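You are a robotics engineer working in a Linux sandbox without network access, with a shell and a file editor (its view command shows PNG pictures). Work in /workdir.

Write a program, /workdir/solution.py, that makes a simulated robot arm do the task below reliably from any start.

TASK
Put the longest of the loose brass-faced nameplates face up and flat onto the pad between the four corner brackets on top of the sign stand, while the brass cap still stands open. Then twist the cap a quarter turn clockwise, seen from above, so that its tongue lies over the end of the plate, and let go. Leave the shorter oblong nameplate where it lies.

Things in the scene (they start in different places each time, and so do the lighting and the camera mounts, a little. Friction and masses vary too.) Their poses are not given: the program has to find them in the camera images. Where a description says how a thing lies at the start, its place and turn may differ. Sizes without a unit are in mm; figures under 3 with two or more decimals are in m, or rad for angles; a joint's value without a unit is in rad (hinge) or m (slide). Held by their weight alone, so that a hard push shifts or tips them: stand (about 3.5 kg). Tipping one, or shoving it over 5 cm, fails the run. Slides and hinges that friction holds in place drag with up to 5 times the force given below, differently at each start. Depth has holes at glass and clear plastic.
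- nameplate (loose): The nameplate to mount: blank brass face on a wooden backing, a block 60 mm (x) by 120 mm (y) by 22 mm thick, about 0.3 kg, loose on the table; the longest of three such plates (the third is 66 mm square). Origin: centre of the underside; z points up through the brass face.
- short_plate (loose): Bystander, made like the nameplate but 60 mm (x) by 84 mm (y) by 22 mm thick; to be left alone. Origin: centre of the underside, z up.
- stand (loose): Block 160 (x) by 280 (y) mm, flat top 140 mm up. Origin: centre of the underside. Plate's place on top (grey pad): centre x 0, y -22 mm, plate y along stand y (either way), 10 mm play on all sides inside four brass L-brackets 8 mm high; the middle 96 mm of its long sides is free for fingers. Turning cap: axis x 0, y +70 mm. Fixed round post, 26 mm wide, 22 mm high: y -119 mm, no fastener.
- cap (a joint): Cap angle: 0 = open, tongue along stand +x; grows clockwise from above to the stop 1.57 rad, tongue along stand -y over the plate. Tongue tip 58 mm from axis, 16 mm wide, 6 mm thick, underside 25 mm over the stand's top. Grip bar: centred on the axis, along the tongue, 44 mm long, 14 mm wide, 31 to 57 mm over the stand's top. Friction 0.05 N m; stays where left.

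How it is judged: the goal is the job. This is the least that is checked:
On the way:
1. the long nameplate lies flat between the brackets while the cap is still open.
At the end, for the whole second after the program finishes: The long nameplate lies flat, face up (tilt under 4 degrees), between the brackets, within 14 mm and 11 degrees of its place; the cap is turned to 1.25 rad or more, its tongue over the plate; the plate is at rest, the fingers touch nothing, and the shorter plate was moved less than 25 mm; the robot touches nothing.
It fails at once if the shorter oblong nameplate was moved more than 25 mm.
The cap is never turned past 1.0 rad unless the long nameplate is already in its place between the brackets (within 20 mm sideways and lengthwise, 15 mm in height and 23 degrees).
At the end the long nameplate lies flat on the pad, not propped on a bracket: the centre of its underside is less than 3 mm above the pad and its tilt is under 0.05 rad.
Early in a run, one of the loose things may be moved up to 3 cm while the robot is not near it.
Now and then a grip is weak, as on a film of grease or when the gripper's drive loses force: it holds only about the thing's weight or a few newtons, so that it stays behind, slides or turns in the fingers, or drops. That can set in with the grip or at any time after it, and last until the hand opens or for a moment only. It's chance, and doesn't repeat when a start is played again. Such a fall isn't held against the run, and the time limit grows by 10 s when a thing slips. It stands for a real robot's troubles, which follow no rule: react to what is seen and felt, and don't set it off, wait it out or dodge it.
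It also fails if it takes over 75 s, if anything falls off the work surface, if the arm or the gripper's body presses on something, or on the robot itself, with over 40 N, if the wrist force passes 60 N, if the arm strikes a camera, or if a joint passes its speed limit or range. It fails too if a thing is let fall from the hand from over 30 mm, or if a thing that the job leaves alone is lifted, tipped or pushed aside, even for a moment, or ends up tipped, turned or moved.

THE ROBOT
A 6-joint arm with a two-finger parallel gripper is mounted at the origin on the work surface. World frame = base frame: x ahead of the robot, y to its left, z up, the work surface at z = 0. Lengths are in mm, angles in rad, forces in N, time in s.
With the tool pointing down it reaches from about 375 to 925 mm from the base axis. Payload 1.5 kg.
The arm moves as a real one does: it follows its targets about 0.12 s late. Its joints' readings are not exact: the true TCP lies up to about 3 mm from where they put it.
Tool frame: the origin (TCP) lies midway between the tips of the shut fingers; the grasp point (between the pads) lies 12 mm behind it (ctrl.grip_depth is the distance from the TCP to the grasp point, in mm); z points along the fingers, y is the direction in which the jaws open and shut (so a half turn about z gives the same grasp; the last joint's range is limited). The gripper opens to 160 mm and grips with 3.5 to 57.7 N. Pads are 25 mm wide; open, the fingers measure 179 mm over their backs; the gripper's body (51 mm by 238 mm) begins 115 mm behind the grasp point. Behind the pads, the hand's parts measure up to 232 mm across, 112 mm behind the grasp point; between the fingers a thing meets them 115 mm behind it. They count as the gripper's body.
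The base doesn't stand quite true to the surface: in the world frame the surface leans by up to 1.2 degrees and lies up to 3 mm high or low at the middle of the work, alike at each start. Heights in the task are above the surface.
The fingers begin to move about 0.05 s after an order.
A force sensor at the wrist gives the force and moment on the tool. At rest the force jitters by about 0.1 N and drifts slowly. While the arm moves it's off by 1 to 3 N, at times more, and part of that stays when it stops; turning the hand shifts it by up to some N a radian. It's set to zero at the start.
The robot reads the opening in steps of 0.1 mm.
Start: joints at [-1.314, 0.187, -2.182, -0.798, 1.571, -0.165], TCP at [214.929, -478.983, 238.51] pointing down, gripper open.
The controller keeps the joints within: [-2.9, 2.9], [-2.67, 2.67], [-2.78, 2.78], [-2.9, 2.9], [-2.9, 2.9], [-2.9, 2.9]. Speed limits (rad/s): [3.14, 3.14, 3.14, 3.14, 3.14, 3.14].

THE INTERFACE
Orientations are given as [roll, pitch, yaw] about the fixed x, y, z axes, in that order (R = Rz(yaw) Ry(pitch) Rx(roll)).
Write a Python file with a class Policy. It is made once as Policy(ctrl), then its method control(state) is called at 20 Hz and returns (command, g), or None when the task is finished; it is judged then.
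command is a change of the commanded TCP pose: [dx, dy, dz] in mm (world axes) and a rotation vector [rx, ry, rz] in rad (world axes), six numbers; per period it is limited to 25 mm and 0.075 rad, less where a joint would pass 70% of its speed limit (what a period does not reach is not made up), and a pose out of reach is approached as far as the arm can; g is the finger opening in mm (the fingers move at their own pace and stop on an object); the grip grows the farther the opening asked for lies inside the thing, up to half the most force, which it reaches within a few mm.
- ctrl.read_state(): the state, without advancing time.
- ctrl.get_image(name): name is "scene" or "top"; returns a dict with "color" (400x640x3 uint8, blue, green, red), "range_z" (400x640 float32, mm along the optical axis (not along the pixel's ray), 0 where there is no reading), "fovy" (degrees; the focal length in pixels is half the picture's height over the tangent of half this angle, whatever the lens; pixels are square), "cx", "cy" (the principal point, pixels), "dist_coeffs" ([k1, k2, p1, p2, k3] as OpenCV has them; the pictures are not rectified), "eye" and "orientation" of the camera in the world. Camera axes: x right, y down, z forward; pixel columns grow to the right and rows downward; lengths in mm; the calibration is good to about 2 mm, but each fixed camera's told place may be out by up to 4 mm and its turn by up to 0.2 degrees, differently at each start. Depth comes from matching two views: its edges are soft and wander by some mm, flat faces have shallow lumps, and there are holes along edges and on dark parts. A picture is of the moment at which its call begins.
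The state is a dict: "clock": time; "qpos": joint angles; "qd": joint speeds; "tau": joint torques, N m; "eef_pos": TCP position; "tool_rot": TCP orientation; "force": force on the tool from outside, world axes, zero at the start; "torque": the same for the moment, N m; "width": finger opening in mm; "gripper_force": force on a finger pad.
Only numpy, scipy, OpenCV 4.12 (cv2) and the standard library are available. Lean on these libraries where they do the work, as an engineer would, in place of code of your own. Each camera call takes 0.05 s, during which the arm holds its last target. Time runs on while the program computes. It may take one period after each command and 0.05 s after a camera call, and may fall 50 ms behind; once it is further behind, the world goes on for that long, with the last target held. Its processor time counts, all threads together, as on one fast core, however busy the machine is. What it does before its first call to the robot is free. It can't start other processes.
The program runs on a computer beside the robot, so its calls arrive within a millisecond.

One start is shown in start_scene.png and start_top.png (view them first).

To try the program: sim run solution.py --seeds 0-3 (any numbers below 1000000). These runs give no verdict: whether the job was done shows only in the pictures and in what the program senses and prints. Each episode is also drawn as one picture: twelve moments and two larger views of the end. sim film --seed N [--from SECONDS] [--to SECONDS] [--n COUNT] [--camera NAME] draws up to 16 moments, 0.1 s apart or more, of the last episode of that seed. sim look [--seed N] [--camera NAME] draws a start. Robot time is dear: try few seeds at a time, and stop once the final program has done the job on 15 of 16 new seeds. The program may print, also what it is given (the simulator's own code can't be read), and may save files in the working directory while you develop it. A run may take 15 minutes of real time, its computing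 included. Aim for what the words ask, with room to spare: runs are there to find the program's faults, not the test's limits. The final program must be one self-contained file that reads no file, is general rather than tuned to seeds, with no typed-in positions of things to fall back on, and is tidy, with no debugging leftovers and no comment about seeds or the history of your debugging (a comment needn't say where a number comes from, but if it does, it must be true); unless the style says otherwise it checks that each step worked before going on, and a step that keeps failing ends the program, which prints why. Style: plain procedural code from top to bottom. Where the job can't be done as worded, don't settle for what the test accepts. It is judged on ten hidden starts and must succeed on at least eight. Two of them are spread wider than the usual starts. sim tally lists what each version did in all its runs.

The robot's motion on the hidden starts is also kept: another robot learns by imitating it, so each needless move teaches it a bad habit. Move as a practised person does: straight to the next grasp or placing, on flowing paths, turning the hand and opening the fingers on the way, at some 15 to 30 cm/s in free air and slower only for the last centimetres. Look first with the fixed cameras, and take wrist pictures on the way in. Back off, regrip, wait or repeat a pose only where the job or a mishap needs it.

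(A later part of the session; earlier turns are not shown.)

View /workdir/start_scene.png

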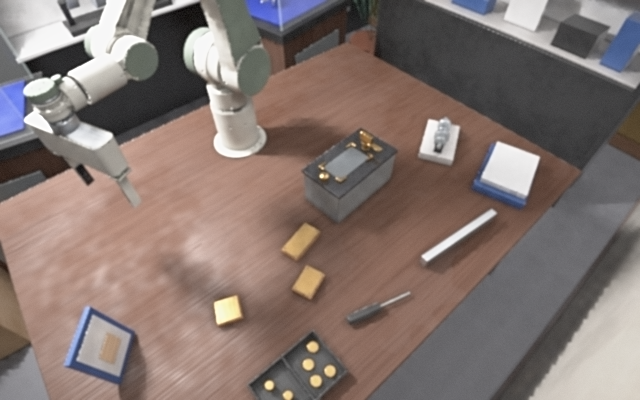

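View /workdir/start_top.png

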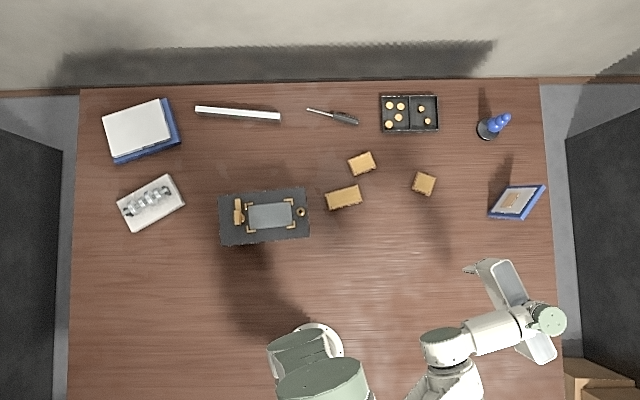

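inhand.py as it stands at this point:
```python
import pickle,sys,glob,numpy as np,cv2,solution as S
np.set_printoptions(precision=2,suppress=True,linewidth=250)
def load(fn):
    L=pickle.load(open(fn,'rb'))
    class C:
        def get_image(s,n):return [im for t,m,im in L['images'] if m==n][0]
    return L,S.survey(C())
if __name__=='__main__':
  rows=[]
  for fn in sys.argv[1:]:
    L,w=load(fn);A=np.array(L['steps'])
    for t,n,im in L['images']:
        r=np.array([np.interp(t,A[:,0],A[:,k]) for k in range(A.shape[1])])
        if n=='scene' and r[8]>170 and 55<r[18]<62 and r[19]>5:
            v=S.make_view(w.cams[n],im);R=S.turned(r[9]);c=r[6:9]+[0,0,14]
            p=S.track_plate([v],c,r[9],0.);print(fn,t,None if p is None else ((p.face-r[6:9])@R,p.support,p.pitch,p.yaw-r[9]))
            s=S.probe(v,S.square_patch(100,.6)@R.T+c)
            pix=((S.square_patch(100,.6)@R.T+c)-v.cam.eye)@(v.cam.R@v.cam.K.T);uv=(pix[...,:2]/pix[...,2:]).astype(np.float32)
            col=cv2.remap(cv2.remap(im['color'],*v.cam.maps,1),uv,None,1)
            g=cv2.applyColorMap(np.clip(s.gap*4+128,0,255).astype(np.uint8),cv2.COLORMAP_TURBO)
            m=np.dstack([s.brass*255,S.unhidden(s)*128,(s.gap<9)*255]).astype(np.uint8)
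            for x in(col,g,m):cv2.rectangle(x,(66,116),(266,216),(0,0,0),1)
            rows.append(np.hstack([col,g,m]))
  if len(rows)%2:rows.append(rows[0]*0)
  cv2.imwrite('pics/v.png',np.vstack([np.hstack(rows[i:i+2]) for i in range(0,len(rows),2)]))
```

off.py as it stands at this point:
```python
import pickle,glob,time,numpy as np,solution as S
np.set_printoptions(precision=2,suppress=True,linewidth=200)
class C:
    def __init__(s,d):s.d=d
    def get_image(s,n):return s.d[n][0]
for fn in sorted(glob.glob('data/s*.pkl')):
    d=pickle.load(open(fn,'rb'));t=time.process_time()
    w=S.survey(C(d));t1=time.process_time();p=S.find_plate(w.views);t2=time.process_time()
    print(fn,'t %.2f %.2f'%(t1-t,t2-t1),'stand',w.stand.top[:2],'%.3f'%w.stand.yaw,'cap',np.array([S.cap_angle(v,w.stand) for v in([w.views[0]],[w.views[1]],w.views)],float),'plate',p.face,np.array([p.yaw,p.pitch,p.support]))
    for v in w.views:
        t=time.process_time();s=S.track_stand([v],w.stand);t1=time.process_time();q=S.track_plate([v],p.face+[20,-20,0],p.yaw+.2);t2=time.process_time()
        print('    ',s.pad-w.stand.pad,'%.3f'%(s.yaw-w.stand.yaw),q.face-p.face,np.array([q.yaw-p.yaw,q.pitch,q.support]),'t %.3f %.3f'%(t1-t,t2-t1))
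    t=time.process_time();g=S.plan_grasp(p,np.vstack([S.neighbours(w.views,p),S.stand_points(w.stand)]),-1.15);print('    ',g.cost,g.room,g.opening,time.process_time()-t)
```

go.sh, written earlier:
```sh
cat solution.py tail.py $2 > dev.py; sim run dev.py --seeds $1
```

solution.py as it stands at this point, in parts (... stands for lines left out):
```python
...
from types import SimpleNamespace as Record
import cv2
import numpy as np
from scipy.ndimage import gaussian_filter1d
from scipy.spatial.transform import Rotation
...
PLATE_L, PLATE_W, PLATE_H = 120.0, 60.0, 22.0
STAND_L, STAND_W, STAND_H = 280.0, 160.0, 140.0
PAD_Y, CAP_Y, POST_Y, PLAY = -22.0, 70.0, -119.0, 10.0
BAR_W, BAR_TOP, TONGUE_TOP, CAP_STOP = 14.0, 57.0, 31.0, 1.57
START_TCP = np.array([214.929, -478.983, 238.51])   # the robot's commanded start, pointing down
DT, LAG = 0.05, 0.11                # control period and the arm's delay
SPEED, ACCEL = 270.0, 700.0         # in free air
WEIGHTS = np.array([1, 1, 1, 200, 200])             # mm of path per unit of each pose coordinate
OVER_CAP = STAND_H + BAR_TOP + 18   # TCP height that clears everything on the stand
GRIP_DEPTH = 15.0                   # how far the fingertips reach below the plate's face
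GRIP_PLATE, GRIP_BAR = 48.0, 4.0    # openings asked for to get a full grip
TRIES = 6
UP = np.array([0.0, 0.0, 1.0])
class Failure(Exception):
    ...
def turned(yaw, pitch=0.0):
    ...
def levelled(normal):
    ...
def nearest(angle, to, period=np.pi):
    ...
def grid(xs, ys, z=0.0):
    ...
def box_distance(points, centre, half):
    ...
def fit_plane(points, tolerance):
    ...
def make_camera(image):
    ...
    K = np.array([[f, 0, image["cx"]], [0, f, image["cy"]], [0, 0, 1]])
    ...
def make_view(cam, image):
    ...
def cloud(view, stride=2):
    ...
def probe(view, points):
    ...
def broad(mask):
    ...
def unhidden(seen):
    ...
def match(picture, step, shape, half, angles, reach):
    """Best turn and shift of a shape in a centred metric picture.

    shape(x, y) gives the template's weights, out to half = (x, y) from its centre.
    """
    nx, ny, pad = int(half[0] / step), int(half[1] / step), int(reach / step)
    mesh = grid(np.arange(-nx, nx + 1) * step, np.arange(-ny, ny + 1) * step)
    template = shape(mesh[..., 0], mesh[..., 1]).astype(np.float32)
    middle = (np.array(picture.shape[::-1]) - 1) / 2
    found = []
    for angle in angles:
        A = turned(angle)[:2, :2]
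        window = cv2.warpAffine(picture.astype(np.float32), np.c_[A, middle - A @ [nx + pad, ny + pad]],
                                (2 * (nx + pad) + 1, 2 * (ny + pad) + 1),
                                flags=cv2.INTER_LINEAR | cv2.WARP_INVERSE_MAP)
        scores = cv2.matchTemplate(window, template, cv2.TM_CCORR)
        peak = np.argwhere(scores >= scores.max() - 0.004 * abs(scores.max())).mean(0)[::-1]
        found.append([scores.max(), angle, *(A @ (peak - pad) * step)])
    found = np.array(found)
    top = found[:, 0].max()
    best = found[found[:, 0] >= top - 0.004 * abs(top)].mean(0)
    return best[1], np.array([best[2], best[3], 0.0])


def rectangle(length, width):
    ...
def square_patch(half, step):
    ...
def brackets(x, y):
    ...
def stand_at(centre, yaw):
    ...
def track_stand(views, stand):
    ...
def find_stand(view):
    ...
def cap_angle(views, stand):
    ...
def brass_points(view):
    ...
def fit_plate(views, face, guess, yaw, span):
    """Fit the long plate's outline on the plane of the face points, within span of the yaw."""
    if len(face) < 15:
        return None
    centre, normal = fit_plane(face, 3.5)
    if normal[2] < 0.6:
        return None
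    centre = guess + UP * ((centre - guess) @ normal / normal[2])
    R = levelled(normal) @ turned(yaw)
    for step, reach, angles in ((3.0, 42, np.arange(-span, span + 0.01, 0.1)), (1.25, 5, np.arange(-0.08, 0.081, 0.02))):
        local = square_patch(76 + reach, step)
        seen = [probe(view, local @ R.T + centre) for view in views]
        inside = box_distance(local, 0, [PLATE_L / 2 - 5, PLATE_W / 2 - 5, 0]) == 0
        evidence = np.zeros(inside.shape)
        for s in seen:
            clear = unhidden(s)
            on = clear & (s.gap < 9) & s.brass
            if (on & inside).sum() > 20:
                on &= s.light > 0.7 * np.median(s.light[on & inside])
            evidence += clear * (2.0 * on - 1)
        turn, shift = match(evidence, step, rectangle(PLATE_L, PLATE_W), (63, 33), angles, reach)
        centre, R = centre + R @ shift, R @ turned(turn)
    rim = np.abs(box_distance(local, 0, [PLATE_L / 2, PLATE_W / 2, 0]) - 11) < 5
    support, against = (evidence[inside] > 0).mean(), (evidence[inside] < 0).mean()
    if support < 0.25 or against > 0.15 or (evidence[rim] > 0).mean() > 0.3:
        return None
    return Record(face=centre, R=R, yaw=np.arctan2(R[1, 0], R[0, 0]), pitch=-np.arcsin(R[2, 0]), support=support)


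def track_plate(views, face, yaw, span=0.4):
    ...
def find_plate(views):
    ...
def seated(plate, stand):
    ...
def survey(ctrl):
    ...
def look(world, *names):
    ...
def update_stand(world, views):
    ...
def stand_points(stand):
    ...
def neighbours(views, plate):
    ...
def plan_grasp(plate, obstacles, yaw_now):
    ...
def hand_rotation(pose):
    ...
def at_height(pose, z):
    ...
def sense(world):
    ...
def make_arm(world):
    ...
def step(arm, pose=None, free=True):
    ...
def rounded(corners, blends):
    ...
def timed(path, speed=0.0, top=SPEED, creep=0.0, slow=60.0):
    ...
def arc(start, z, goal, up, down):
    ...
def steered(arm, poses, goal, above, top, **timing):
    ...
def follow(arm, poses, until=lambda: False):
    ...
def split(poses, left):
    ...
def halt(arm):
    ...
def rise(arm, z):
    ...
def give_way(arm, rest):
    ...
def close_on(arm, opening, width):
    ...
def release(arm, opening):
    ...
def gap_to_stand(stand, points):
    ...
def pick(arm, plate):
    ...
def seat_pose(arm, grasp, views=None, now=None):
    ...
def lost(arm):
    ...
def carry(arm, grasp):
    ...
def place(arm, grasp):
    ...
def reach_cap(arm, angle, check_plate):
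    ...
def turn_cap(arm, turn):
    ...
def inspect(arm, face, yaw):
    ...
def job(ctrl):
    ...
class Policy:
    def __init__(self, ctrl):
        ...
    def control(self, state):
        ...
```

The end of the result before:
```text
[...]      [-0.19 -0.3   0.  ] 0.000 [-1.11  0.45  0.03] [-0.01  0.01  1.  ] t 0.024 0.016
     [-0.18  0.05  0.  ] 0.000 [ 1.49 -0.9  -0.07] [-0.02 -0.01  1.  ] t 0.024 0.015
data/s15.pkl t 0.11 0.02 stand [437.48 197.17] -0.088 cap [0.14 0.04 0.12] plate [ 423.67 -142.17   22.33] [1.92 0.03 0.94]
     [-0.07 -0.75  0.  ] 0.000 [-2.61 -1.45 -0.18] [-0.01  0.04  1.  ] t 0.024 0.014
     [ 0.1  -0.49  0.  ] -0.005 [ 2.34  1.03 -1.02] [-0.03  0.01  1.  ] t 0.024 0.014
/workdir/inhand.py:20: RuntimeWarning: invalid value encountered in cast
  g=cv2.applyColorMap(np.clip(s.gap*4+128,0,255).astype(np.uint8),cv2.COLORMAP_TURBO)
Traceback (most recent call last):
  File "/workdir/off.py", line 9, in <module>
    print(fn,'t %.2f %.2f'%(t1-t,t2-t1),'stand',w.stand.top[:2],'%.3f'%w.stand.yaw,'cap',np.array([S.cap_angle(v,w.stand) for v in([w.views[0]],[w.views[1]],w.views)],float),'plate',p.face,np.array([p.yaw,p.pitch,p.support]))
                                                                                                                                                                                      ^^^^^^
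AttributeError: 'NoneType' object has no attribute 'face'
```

```bash
cd /workdir; cat > ev.py <<'E'
import sys,glob,pickle,numpy as np,cv2,solution as S,runpy
ims=[];o=S.match
def m(pic,step,shape,half,ang,reach):
    r=o(pic,step,shape,half,ang,reach)
    if half==(63,33):
        k=step/0.7;im=cv2.resize(np.uint8(128+60*pic),None,fx=k,fy=k,interpolation=0);im=cv2.cvtColor(im,8);c=im.shape[0]/2
        b=cv2.boxPoints(((c+r[1][0]/.7,c+r[1][1]/.7),(120/.7,60/.7),np.degrees(r[0])));cv2.polylines(im,[np.int32(b.round())],True,(0,0,255))
        t=np.zeros((345,345,3),np.uint8);t[:im.shape[0],:im.shape[1]]=im[:345,:345];ims.append(t)
    return r
S.match=m
import inhand
for fn in sorted(glob.glob('logs/*'))[:5]:
    L,w=inhand.load(fn);A=np.array(L['steps'])
    for t,n,im in L['images']:
        r=np.array([np.interp(t,A[:,0],A[:,k]) for k in range(A.shape[1])])
        if n=='scene' and r[8]>170 and 55<r[18]<62 and r[19]>5: S.track_plate([S.make_view(w.cams[n],im)],r[6:9]+[0,0,14],r[9],0.)
class C:
    def __init__(s,d):s.d=d
    def get_image(s,n):return s.d[n][0]
w=S.survey(C(pickle.load(open('data/s16.pkl','rb'))));print(S.find_plate(w.views))
ims=ims[:24]
while len(ims)%6:ims.append(ims[0]*0)
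cv2.imwrite('pics/v.png',np.vstack([np.hstack(ims[i:i+6]) for i in range(0,len(ims),6)]))
E
python3 ev.py
```

View /workdir/pics/v.png

```text
None
```

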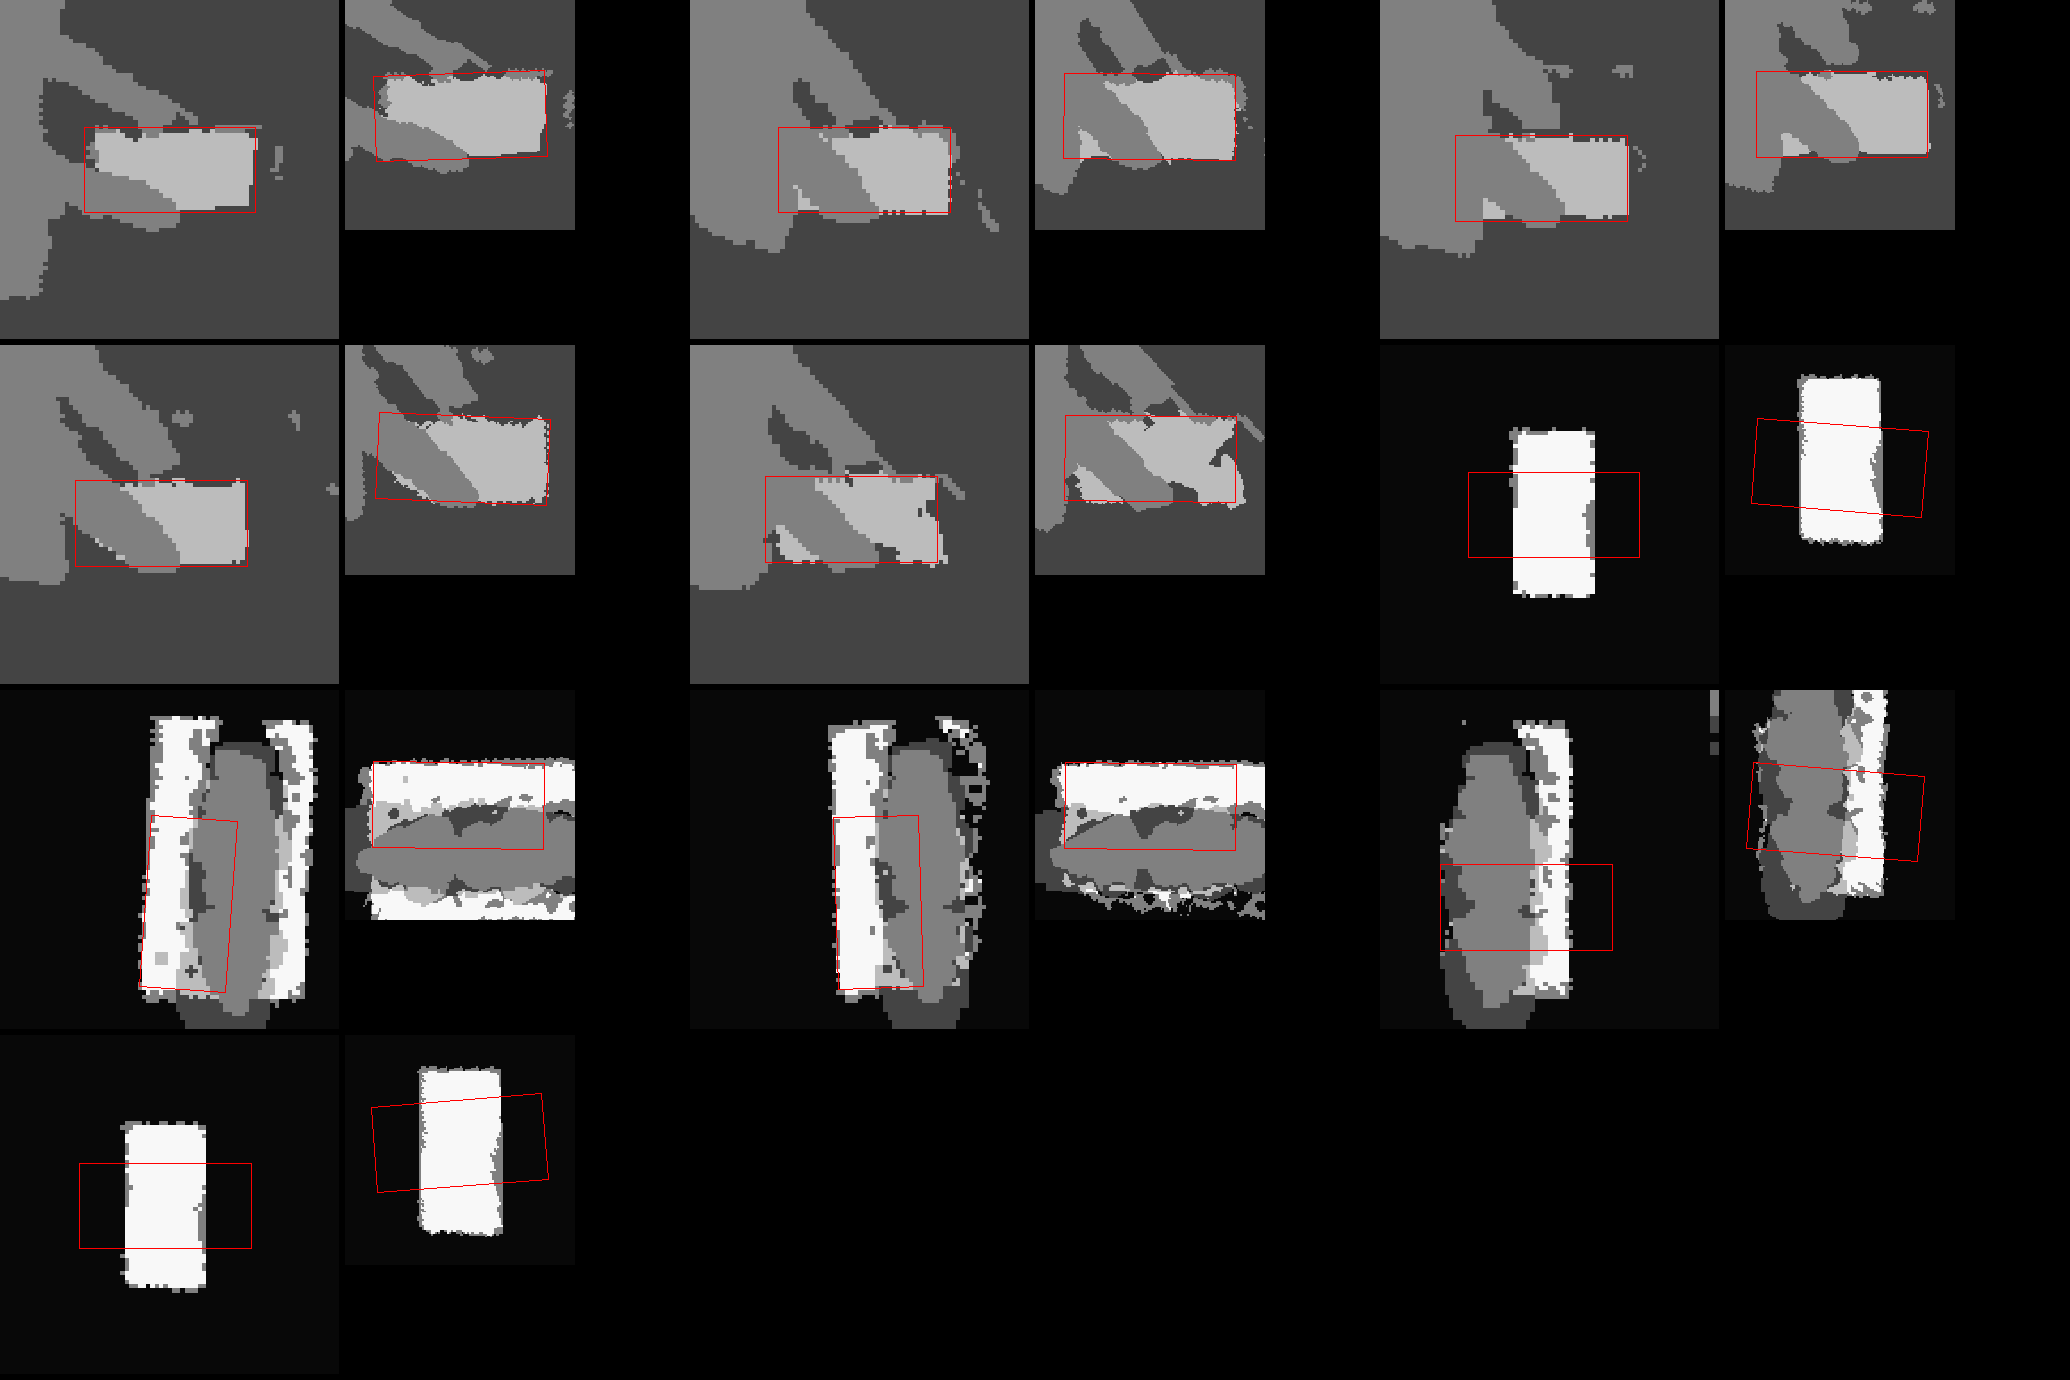

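```bash
cd /workdir; cat > ed.py <<'E'
s=open('/workdir/solution.py').read()
def rep(a,b):
    global s
    assert s.count(a)==1,(s.count(a),a)
    s=s.replace(a,b)
def between(a,b,new):
    global s
    i=s.index(a);j=s.index(b,i);s=s[:i]+new+s[j:]
def save(): open('/workdir/solution.py','w').write(s)
E
python3 - <<'E'
from ed import *
rep('''    top = found[:, 0].max()
    best = found[found[:, 0] >= top - 0.004 * abs(top)].mean(0)
''','''    top = found[np.argmax(found[:, 0])]
    best = found[(found[:, 0] >= top[0] - 0.004 * abs(top[0])) & (np.abs(found[:, 1] - top[1]) < 0.15)].mean(0)
''')
rep("s.light > 0.7 *","s.light > 0.62 *")
rep("rectangle(PLATE_L, PLATE_W), (63","rectangle(PLATE_L - 2, PLATE_W - 2), (63")
save()
E
python3 inhand.py logs/* 2>/dev/null;  OPENBLAS_NUM_THREADS=1 python3 off.py | grep -v "88.0" | tail -12; bash go.sh 4-7
```

```text
logs/37596_3903.pkl 5.1417 (array([ 1.77,  0.75, 16.91]), np.float64(0.8262537681556591), np.float64(0.008065979799367424), np.float64(-0.019985137089305605))
logs/37662_5186.pkl 5.0167 (array([ 3.64,  2.07, 14.64]), np.float64(0.6248287201973143), np.float64(0.029076339332762324), np.float64(0.009629426161784638))
logs/38565_2113.pkl 5.5083 (array([-2.37,  5.37, 14.05]), np.float64(0.586736092080022), np.float64(0.008288444066847136), np.float64(2.4697865197209623e-05))
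logs/39089_4871.pkl 5.6667 (array([-2.24,  4.85, 12.72]), np.float64(0.5864620443957248), np.float64(0.042960165019179354), np.float64(0.05126048051807208))
logs/39891_3806.pkl 5.0167 (array([ 0.53,  1.96, 13.4 ]), np.float64(0.6473006303096739), np.float64(-0.006364751528305423), np.float64(0.01007720143966484))
data/s16.pkl t 0.09 0.05 stand [633.87  99.43] -0.077 cap [0.2  0.14 0.18] plate [ 522.69 -358.61   21.33] [-1.24 -0.    0.97]
     [-0.54 -0.46  0.  ] 0.000 [-0.97 -1.12  0.15] [ 0.01 -0.    1.  ] t 0.021 0.013
     [0.29 0.6  0.  ] 0.005 [1.71 0.35 0.55] [-0.01  0.03  1.  ] t 0.023 0.014
data/s17.pkl t 0.10 0.02 stand [620.08 111.74] -0.267 cap [0.24 0.14 0.2 ] plate [ 575.33 -143.57   21.07] [ 1.34 -0.    0.99]
     [ 0.48 -0.13  0.  ] 0.000 [-1.82 -0.18  0.44] [0. 0. 1.] t 0.021 0.013
     [ 0.38 -0.6   0.  ] -0.010 [1.89 0.23 0.65] [ 0.01 -0.    1.  ] t 0.022 0.014
data/s18.pkl t 0.09 0.02 stand [564.1 189.7] -0.265 cap [0.16 0.12 0.14] plate [426.2  -96.99  21.39] [ 1.76 -0.03  0.96]
     [ 0.24 -0.07  0.  ] 0.000 [-2.41  0.95  0.21] [-0.   -0.03  1.  ] t 0.023 0.013
     [-0.19 -0.21  0.  ] 0.000 [ 2.89 -0.36  0.2 ] [-0.03 -0.04  0.99] t 0.022 0.014
data/s19.pkl t 0.09 0.04 stand [503.04 254.66] -0.252 cap [0.2 0.2 0.2] plate [ 544.49 -322.69   21.18] [1.68 0.02 0.99]
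     [-0.21  0.18  0.  ] 0.000 [-1.19  1.09  0.25] [-0.02  0.01  1.  ] t 0.022 0.013
     [-0.3  -0.18  0.  ] 0.000 [ 2.21 -1.48  1.  ] [-0.01  0.01  1.  ] t 0.022 0.013
seed 4: ran (12.37 s, 0.12 s of it while the program computed)
  peaks (forces smoothed over 0.04 s; joint_speed as a share of its limit): {'wrist_N': 9.95, 'joint_speed': 0.43}
  printed:
     0.10 track_stand [667.21 143.48] -0.249
     0.16 track_stand [666.97 143.42] -0.256
     0.16 track_stand [667.25 143.61] -0.249
     0.22 find_plate [441.33 -66.3   21.48] [ 1.52 -0.    0.99]
     0.22 cap_angle 0.260
     0.22 > pick
     0.22 plan_grasp [441.33 -66.3    6.48  -1.62   0.  ] [ 0.  0. 15.] open 88.000 room 69.263
     2.37 track_plate [441.94 -66.93  20.94] [ 1.55 -0.01  0.93]
     2.37 track_stand [666.4  143.31] -0.249
     2.37 plan_grasp [441.33 -66.3    6.48  -1.62   0.  ] [ 0.  0. 15.] open 88.000 room 69.263
     3.22 track_stand [667.06 142.88] -0.249
     3.22 > close_on
     3.42 < close_on True [442.44 -67.05   7.46] F [ 0.78  0.32 -0.24] w 59.777
     3.42 < pick ok [442.44 -67.05   7.46] F [ 0.78  0.32 -0.24] w 59.777
     3.42 > place
     5.17 track_plate [605.71  74.83 205.04] [-1.76  0.02  0.63] rel [-42.67 -59.83  65.04] 0.057
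     6.42 < place True [662.54 123.86 146.25] F [-0.17  0.06 -0.31] w 64.184
     6.42 > reach_cap
     7.92 track_plate [666.31 122.64 160.47] [1.33 0.01 0.99] rel [ 4.27  1.45 20.47] 0.010
     8.42 < reach_cap True [682.92 210.77 178.66] F [-0.41 -0.17 -1.74] w 42.036
     8.42 > turn_cap
     8.42 > close_on
     8.72 < close_on True [685.6  212.71 177.71] F [ 4.27  2.94 -2.23] w 13.899
    10.82 < turn_cap None [686.46 212.52 223.01] F [0.12 0.71 1.34] w 42.036
    10.82 > inspect
    10.97 track_stand [666.93 141.88] -0.254
    10.97 track_plate [664.45 123.85 161.21] [1.32 0.   0.96] rel [ 2.17  2.17 21.21] 0.000
    10.97 cap_angle 1.540
    10.97 < inspect ok [686.44 212.49 226.47] F [-0.12  0.82  1.83] w 42.036
    10.97 END
    11.07 track_stand [667.09 142.1 ] -0.259
    11.07 track_plate [664.22 124.06 161.41] [1.32 0.01 0.98] rel [ 1.89  2.31 21.41] 0.000
    logs/37662_5186.pkl
seed 5: ran (12.13 s, 0.13 s of it while the program computed)
  peaks (forces smoothed over 0.04 s; joint_speed as a share of its limit): {'wrist_N': 13.14, 'joint_speed': 0.43}
  printed:
     0.10 track_stand [485.46 127.38] -0.129
     0.16 track_stand [485.68 122.15] -0.137
     0.16 track_stand [485.09 124.53] -0.129
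     0.23 find_plate [ 475.63 -164.55   20.95] [1.18 0.   0.98]
     0.23 cap_angle 0.160
     0.23 > pick
     0.23 plan_grasp [ 475.63 -164.55    5.95   -1.96    0.  ] [ 0.  0. 15.] open 88.000 room 90.777
     2.23 track_plate [ 496.63 -176.51   22.25] [1.19 0.   0.99]
     2.23 track_stand [485.69 124.27] -0.134
     2.23 plan_grasp [ 496.63 -176.51    7.25   -1.95    0.  ] [ 0.  0. 15.] open 88.000 room 84.277
     3.08 track_stand [485.03 124.03] -0.129
     3.08 > close_on
     3.28 < close_on True [ 497.45 -177.35    8.26] F [ 0.67 -0.27 -1.5 ] w 59.777
     3.28 < pick ok [ 497.45 -177.35    8.26] F [ 0.67 -0.27 -1.5 ] w 59.777
     3.28 > place
     4.93 track_plate [486.58  31.22 207.38] [-1.74  0.01  0.56] rel [ 13.48 -70.34  67.38] -0.045
     6.08 < place True [481.09 101.66 147.83] F [-0.   -0.14 -0.59] w 64.184
     6.08 > reach_cap
     7.63 track_plate [484.97 100.21 161.35] [1.45 0.01 1.  ] rel [ 3.01 -2.13 21.35] 0.010
     8.13 < reach_cap True [493.28 193.5  180.93] F [-0.3  -0.17 -0.81] w 42.036
     8.13 > turn_cap
     8.13 > close_on
     8.43 < close_on True [495.08 194.39 177.97] F [ 2.8   1.   -2.87] w 14.125
    10.58 < turn_cap None [493.18 193.4  221.35] F [ 0.75 -0.26  1.47] w 42.036
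    10.58 > inspect
    10.73 track_stand [483.99 124.8 ] -0.134
    10.73 track_plate [483.25 100.94 161.39] [ 1.44 -0.02  0.98] rel [ 1.21 -1.63 21.39] 0.000
    10.73 cap_angle 1.540
    10.73 < inspect ok [493.33 193.47 225.1 ] F [0.55 0.17 1.44] w 42.036
    10.73 END
    10.83 track_stand [484.3  125.34] -0.144
    10.83 track_plate [483.73 100.38 161.54] [ 1.44 -0.01  0.97] rel [ 1.75 -2.12 21.54] 0.000
    logs/38483_2648.pkl
seed 6: ran (12.32 s, 0.12 s of it while the program computed)
  peaks (forces smoothed over 0.04 s; joint_speed as a share of its limit): {'wrist_N': 8.14, 'joint_speed': 0.42}
  printed:
     0.10 track_stand [545.6   39.38] -0.064
     0.17 track_stand [547.94  39.97] -0.075
     0.17 track_stand [546.13  39.72] -0.064
     0.22 find_plate [ 540.44 -194.18   20.98] [ 1.58 -0.    0.99]
     0.22 cap_angle 0.080
     0.22 > pick
     0.22 plan_grasp [ 540.44 -194.18    5.98   -1.56    0.  ] [ 0.  0. 15.] open 88.000 room 61.026
     2.22 track_plate [ 541.66 -193.5    22.07] [ 1.61 -0.02  0.81]
     2.22 track_stand [546.02  40.1 ] -0.064
     2.22 plan_grasp [ 540.44 -194.18    5.98   -1.56    0.  ] [ 0.  0. 15.] open 88.000 room 61.026
     3.07 track_stand [546.87  39.55] -0.064
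     3.07 > close_on
     3.27 < close_on True [ 541.4  -195.03    7.34] F [-0.43 -0.07  0.19] w 59.777
     3.27 < pick ok [ 541.4  -195.03    7.34] F [-0.43 -0.07  0.19] w 59.777
     3.27 > place
     4.92 track_plate [543.86 -53.5  208.01] [-1.59  0.    0.56] rel [  3.69 -71.17  68.01] 0.045
     6.07 < place True [544.11  16.33 147.31] F [-0.64 -0.3  -0.23] w 64.184
     6.07 > reach_cap
     7.72 track_plate [548.83  15.45 161.55] [ 1.52 -0.    1.  ] rel [ 4.24 -2.05 21.55] 0.010
     8.22 < reach_cap True [550.21 109.16 181.36] F [-0.98 -0.03 -0.59] w 42.036
     8.22 > turn_cap
     8.22 > close_on
     8.52 < close_on True [551.65 110.5  178.01] F [ 1.82  2.29 -2.97] w 13.899
    10.77 < turn_cap None [552.12 109.48 220.92] F [-0.13 -0.5   0.93] w 42.036
    10.77 > inspect
    10.92 track_stand [547.14  39.4 ] -0.044
    10.92 track_plate [546.44  17.01 161.47] [ 1.53 -0.01  0.96] rel [ 1.76 -0.65 21.47] 0.020
    10.92 cap_angle 1.520
    10.92 < inspect ok [552.26 109.58 224.67] F [ 0.51 -0.21  1.45] w 42.036
    10.92 END
    11.02 track_stand [547.61  38.87] -0.044
    11.02 track_plate [546.19  17.05 162.  ] [ 1.53 -0.01  0.95] rel [ 1.51 -0.62 22.  ] 0.020
    logs/41289_5298.pkl
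seed 7: ran (16.71 s, 0.11 s of it while the program computed)
  peaks (forces smoothed over 0.04 s; joint_speed as a share of its limit): {'wrist_N': 12.19, 'joint_speed': 0.43}
  printed:
     0.10 track_stand [530.73 272.64] -0.167
     0.16 track_stand [537.07 270.42] -0.164
     0.16 track_stand [534.16 271.94] -0.167
     0.21 find_plate [ 405.73 -470.94   21.76] [1.54 0.03 0.99]
     0.21 cap_angle 0.180
     0.21 > pick
     0.21 plan_grasp [ 405.73 -470.94    6.76   -1.6     0.  ] [ 0.  0. 15.] open 88.000 room 571.922
     1.41 track_plate [ 404.01 -470.28   21.23] [ 1.53 -0.01  1.  ]
     1.41 track_stand [533.51 272.56] -0.167
     1.41 plan_grasp [ 405.73 -470.94    6.76   -1.6     0.  ] [ 0.  0. 15.] open 88.000 room 9.910
     2.26 track_stand [534.68 271.98] -0.167
     2.26 > close_on
     2.46 < close_on True [ 406.3  -472.58    8.45] F [-0.43 -0.29 -0.27] w 59.664
     2.46 < pick ok [ 406.3  -472.58    8.45] F [-0.43 -0.29 -0.27] w 59.664
     2.46 > place
     5.76 track_plate [518.07 175.82 209.03] [-1.7   0.03  0.66] rel [  0.13 -75.46  69.03] 0.043
     7.16 track_stand [557.03 279.71] -0.157
     7.16 track_plate [531.79 250.38 195.94] [-1.74  0.03  0.68] rel [-20.34 -10.93  55.94] -0.010
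     8.26 < place True [554.24 261.81 147.87] F [-0.28 -0.66 -0.04] w 64.071
     8.26 > reach_cap
     9.81 track_plate [557.88 257.93 160.43] [ 1.4  -0.03  1.  ] rel [ 4.25  0.62 20.43] -0.011
    10.31 < reach_cap True [566.68 348.   179.56] F [-0.7   0.44 -1.24] w 42.036
    10.31 > turn_cap
    10.31 > close_on
    10.61 < close_on True [568.17 350.61 177.65] F [ 1.29  4.1  -1.18] w 13.899
    12.76 < turn_cap None [569.96 350.34 221.82] F [0.05 0.09 1.62] w 42.036
    12.76 > inspect
    12.91 track_stand [552.73 278.48] -0.117
    12.91 track_plate [556.93 259.86 161.02] [ 1.42 -0.    0.97] rel [ 6.34  4.   21.02] -0.030
    12.91 cap_angle 1.360
    12.91 < inspect ok [570.16 350.16 225.43] F [ 0.34 -0.57  1.56] w 42.036
    12.91 > reach_cap
    13.66 < reach_cap True [559.79 347.15 179.18] F [-0.41 -0.47 -1.36] w 42.036
    13.66 > turn_cap
    13.66 > close_on
    13.96 < close_on True [562.05 347.72 177.71] F [-1.74 -2.85  2.86] w 14.916
    15.16 < turn_cap None [562.71 349.85 222.16] F [0.38 0.27 1.53] w 42.036
    15.16 > inspect
    15.31 track_stand [552.73 277.29] -0.120
    15.31 track_plate [553.33 258.58 161.02] [ 1.46 -0.01  0.99] rel [ 2.92  2.31 21.02] 0.010
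    15.31 cap_angle 1.500
    15.31 < inspect ok [562.75 349.84 225.75] F [ 0.27 -0.17  1.26] w 42.036
    15.31 END
    15.41 track_stand [553.49 276.38] -0.117
    15.41 track_plate [554.03 258.56 160.83] [ 1.44 -0.    0.99] rel [ 3.62  2.37 20.83] -0.010
    logs/37318_4730.pkl
seed 4 drawn, picture: /workdir/pics/film_21_4.png
seed 5 drawn, picture: /workdir/pics/film_21_5.png
seed 6 drawn, picture: /workdir/pics/film_21_6.png
seed 7 drawn, picture: /workdir/pics/film_21_7.png
4 run
```

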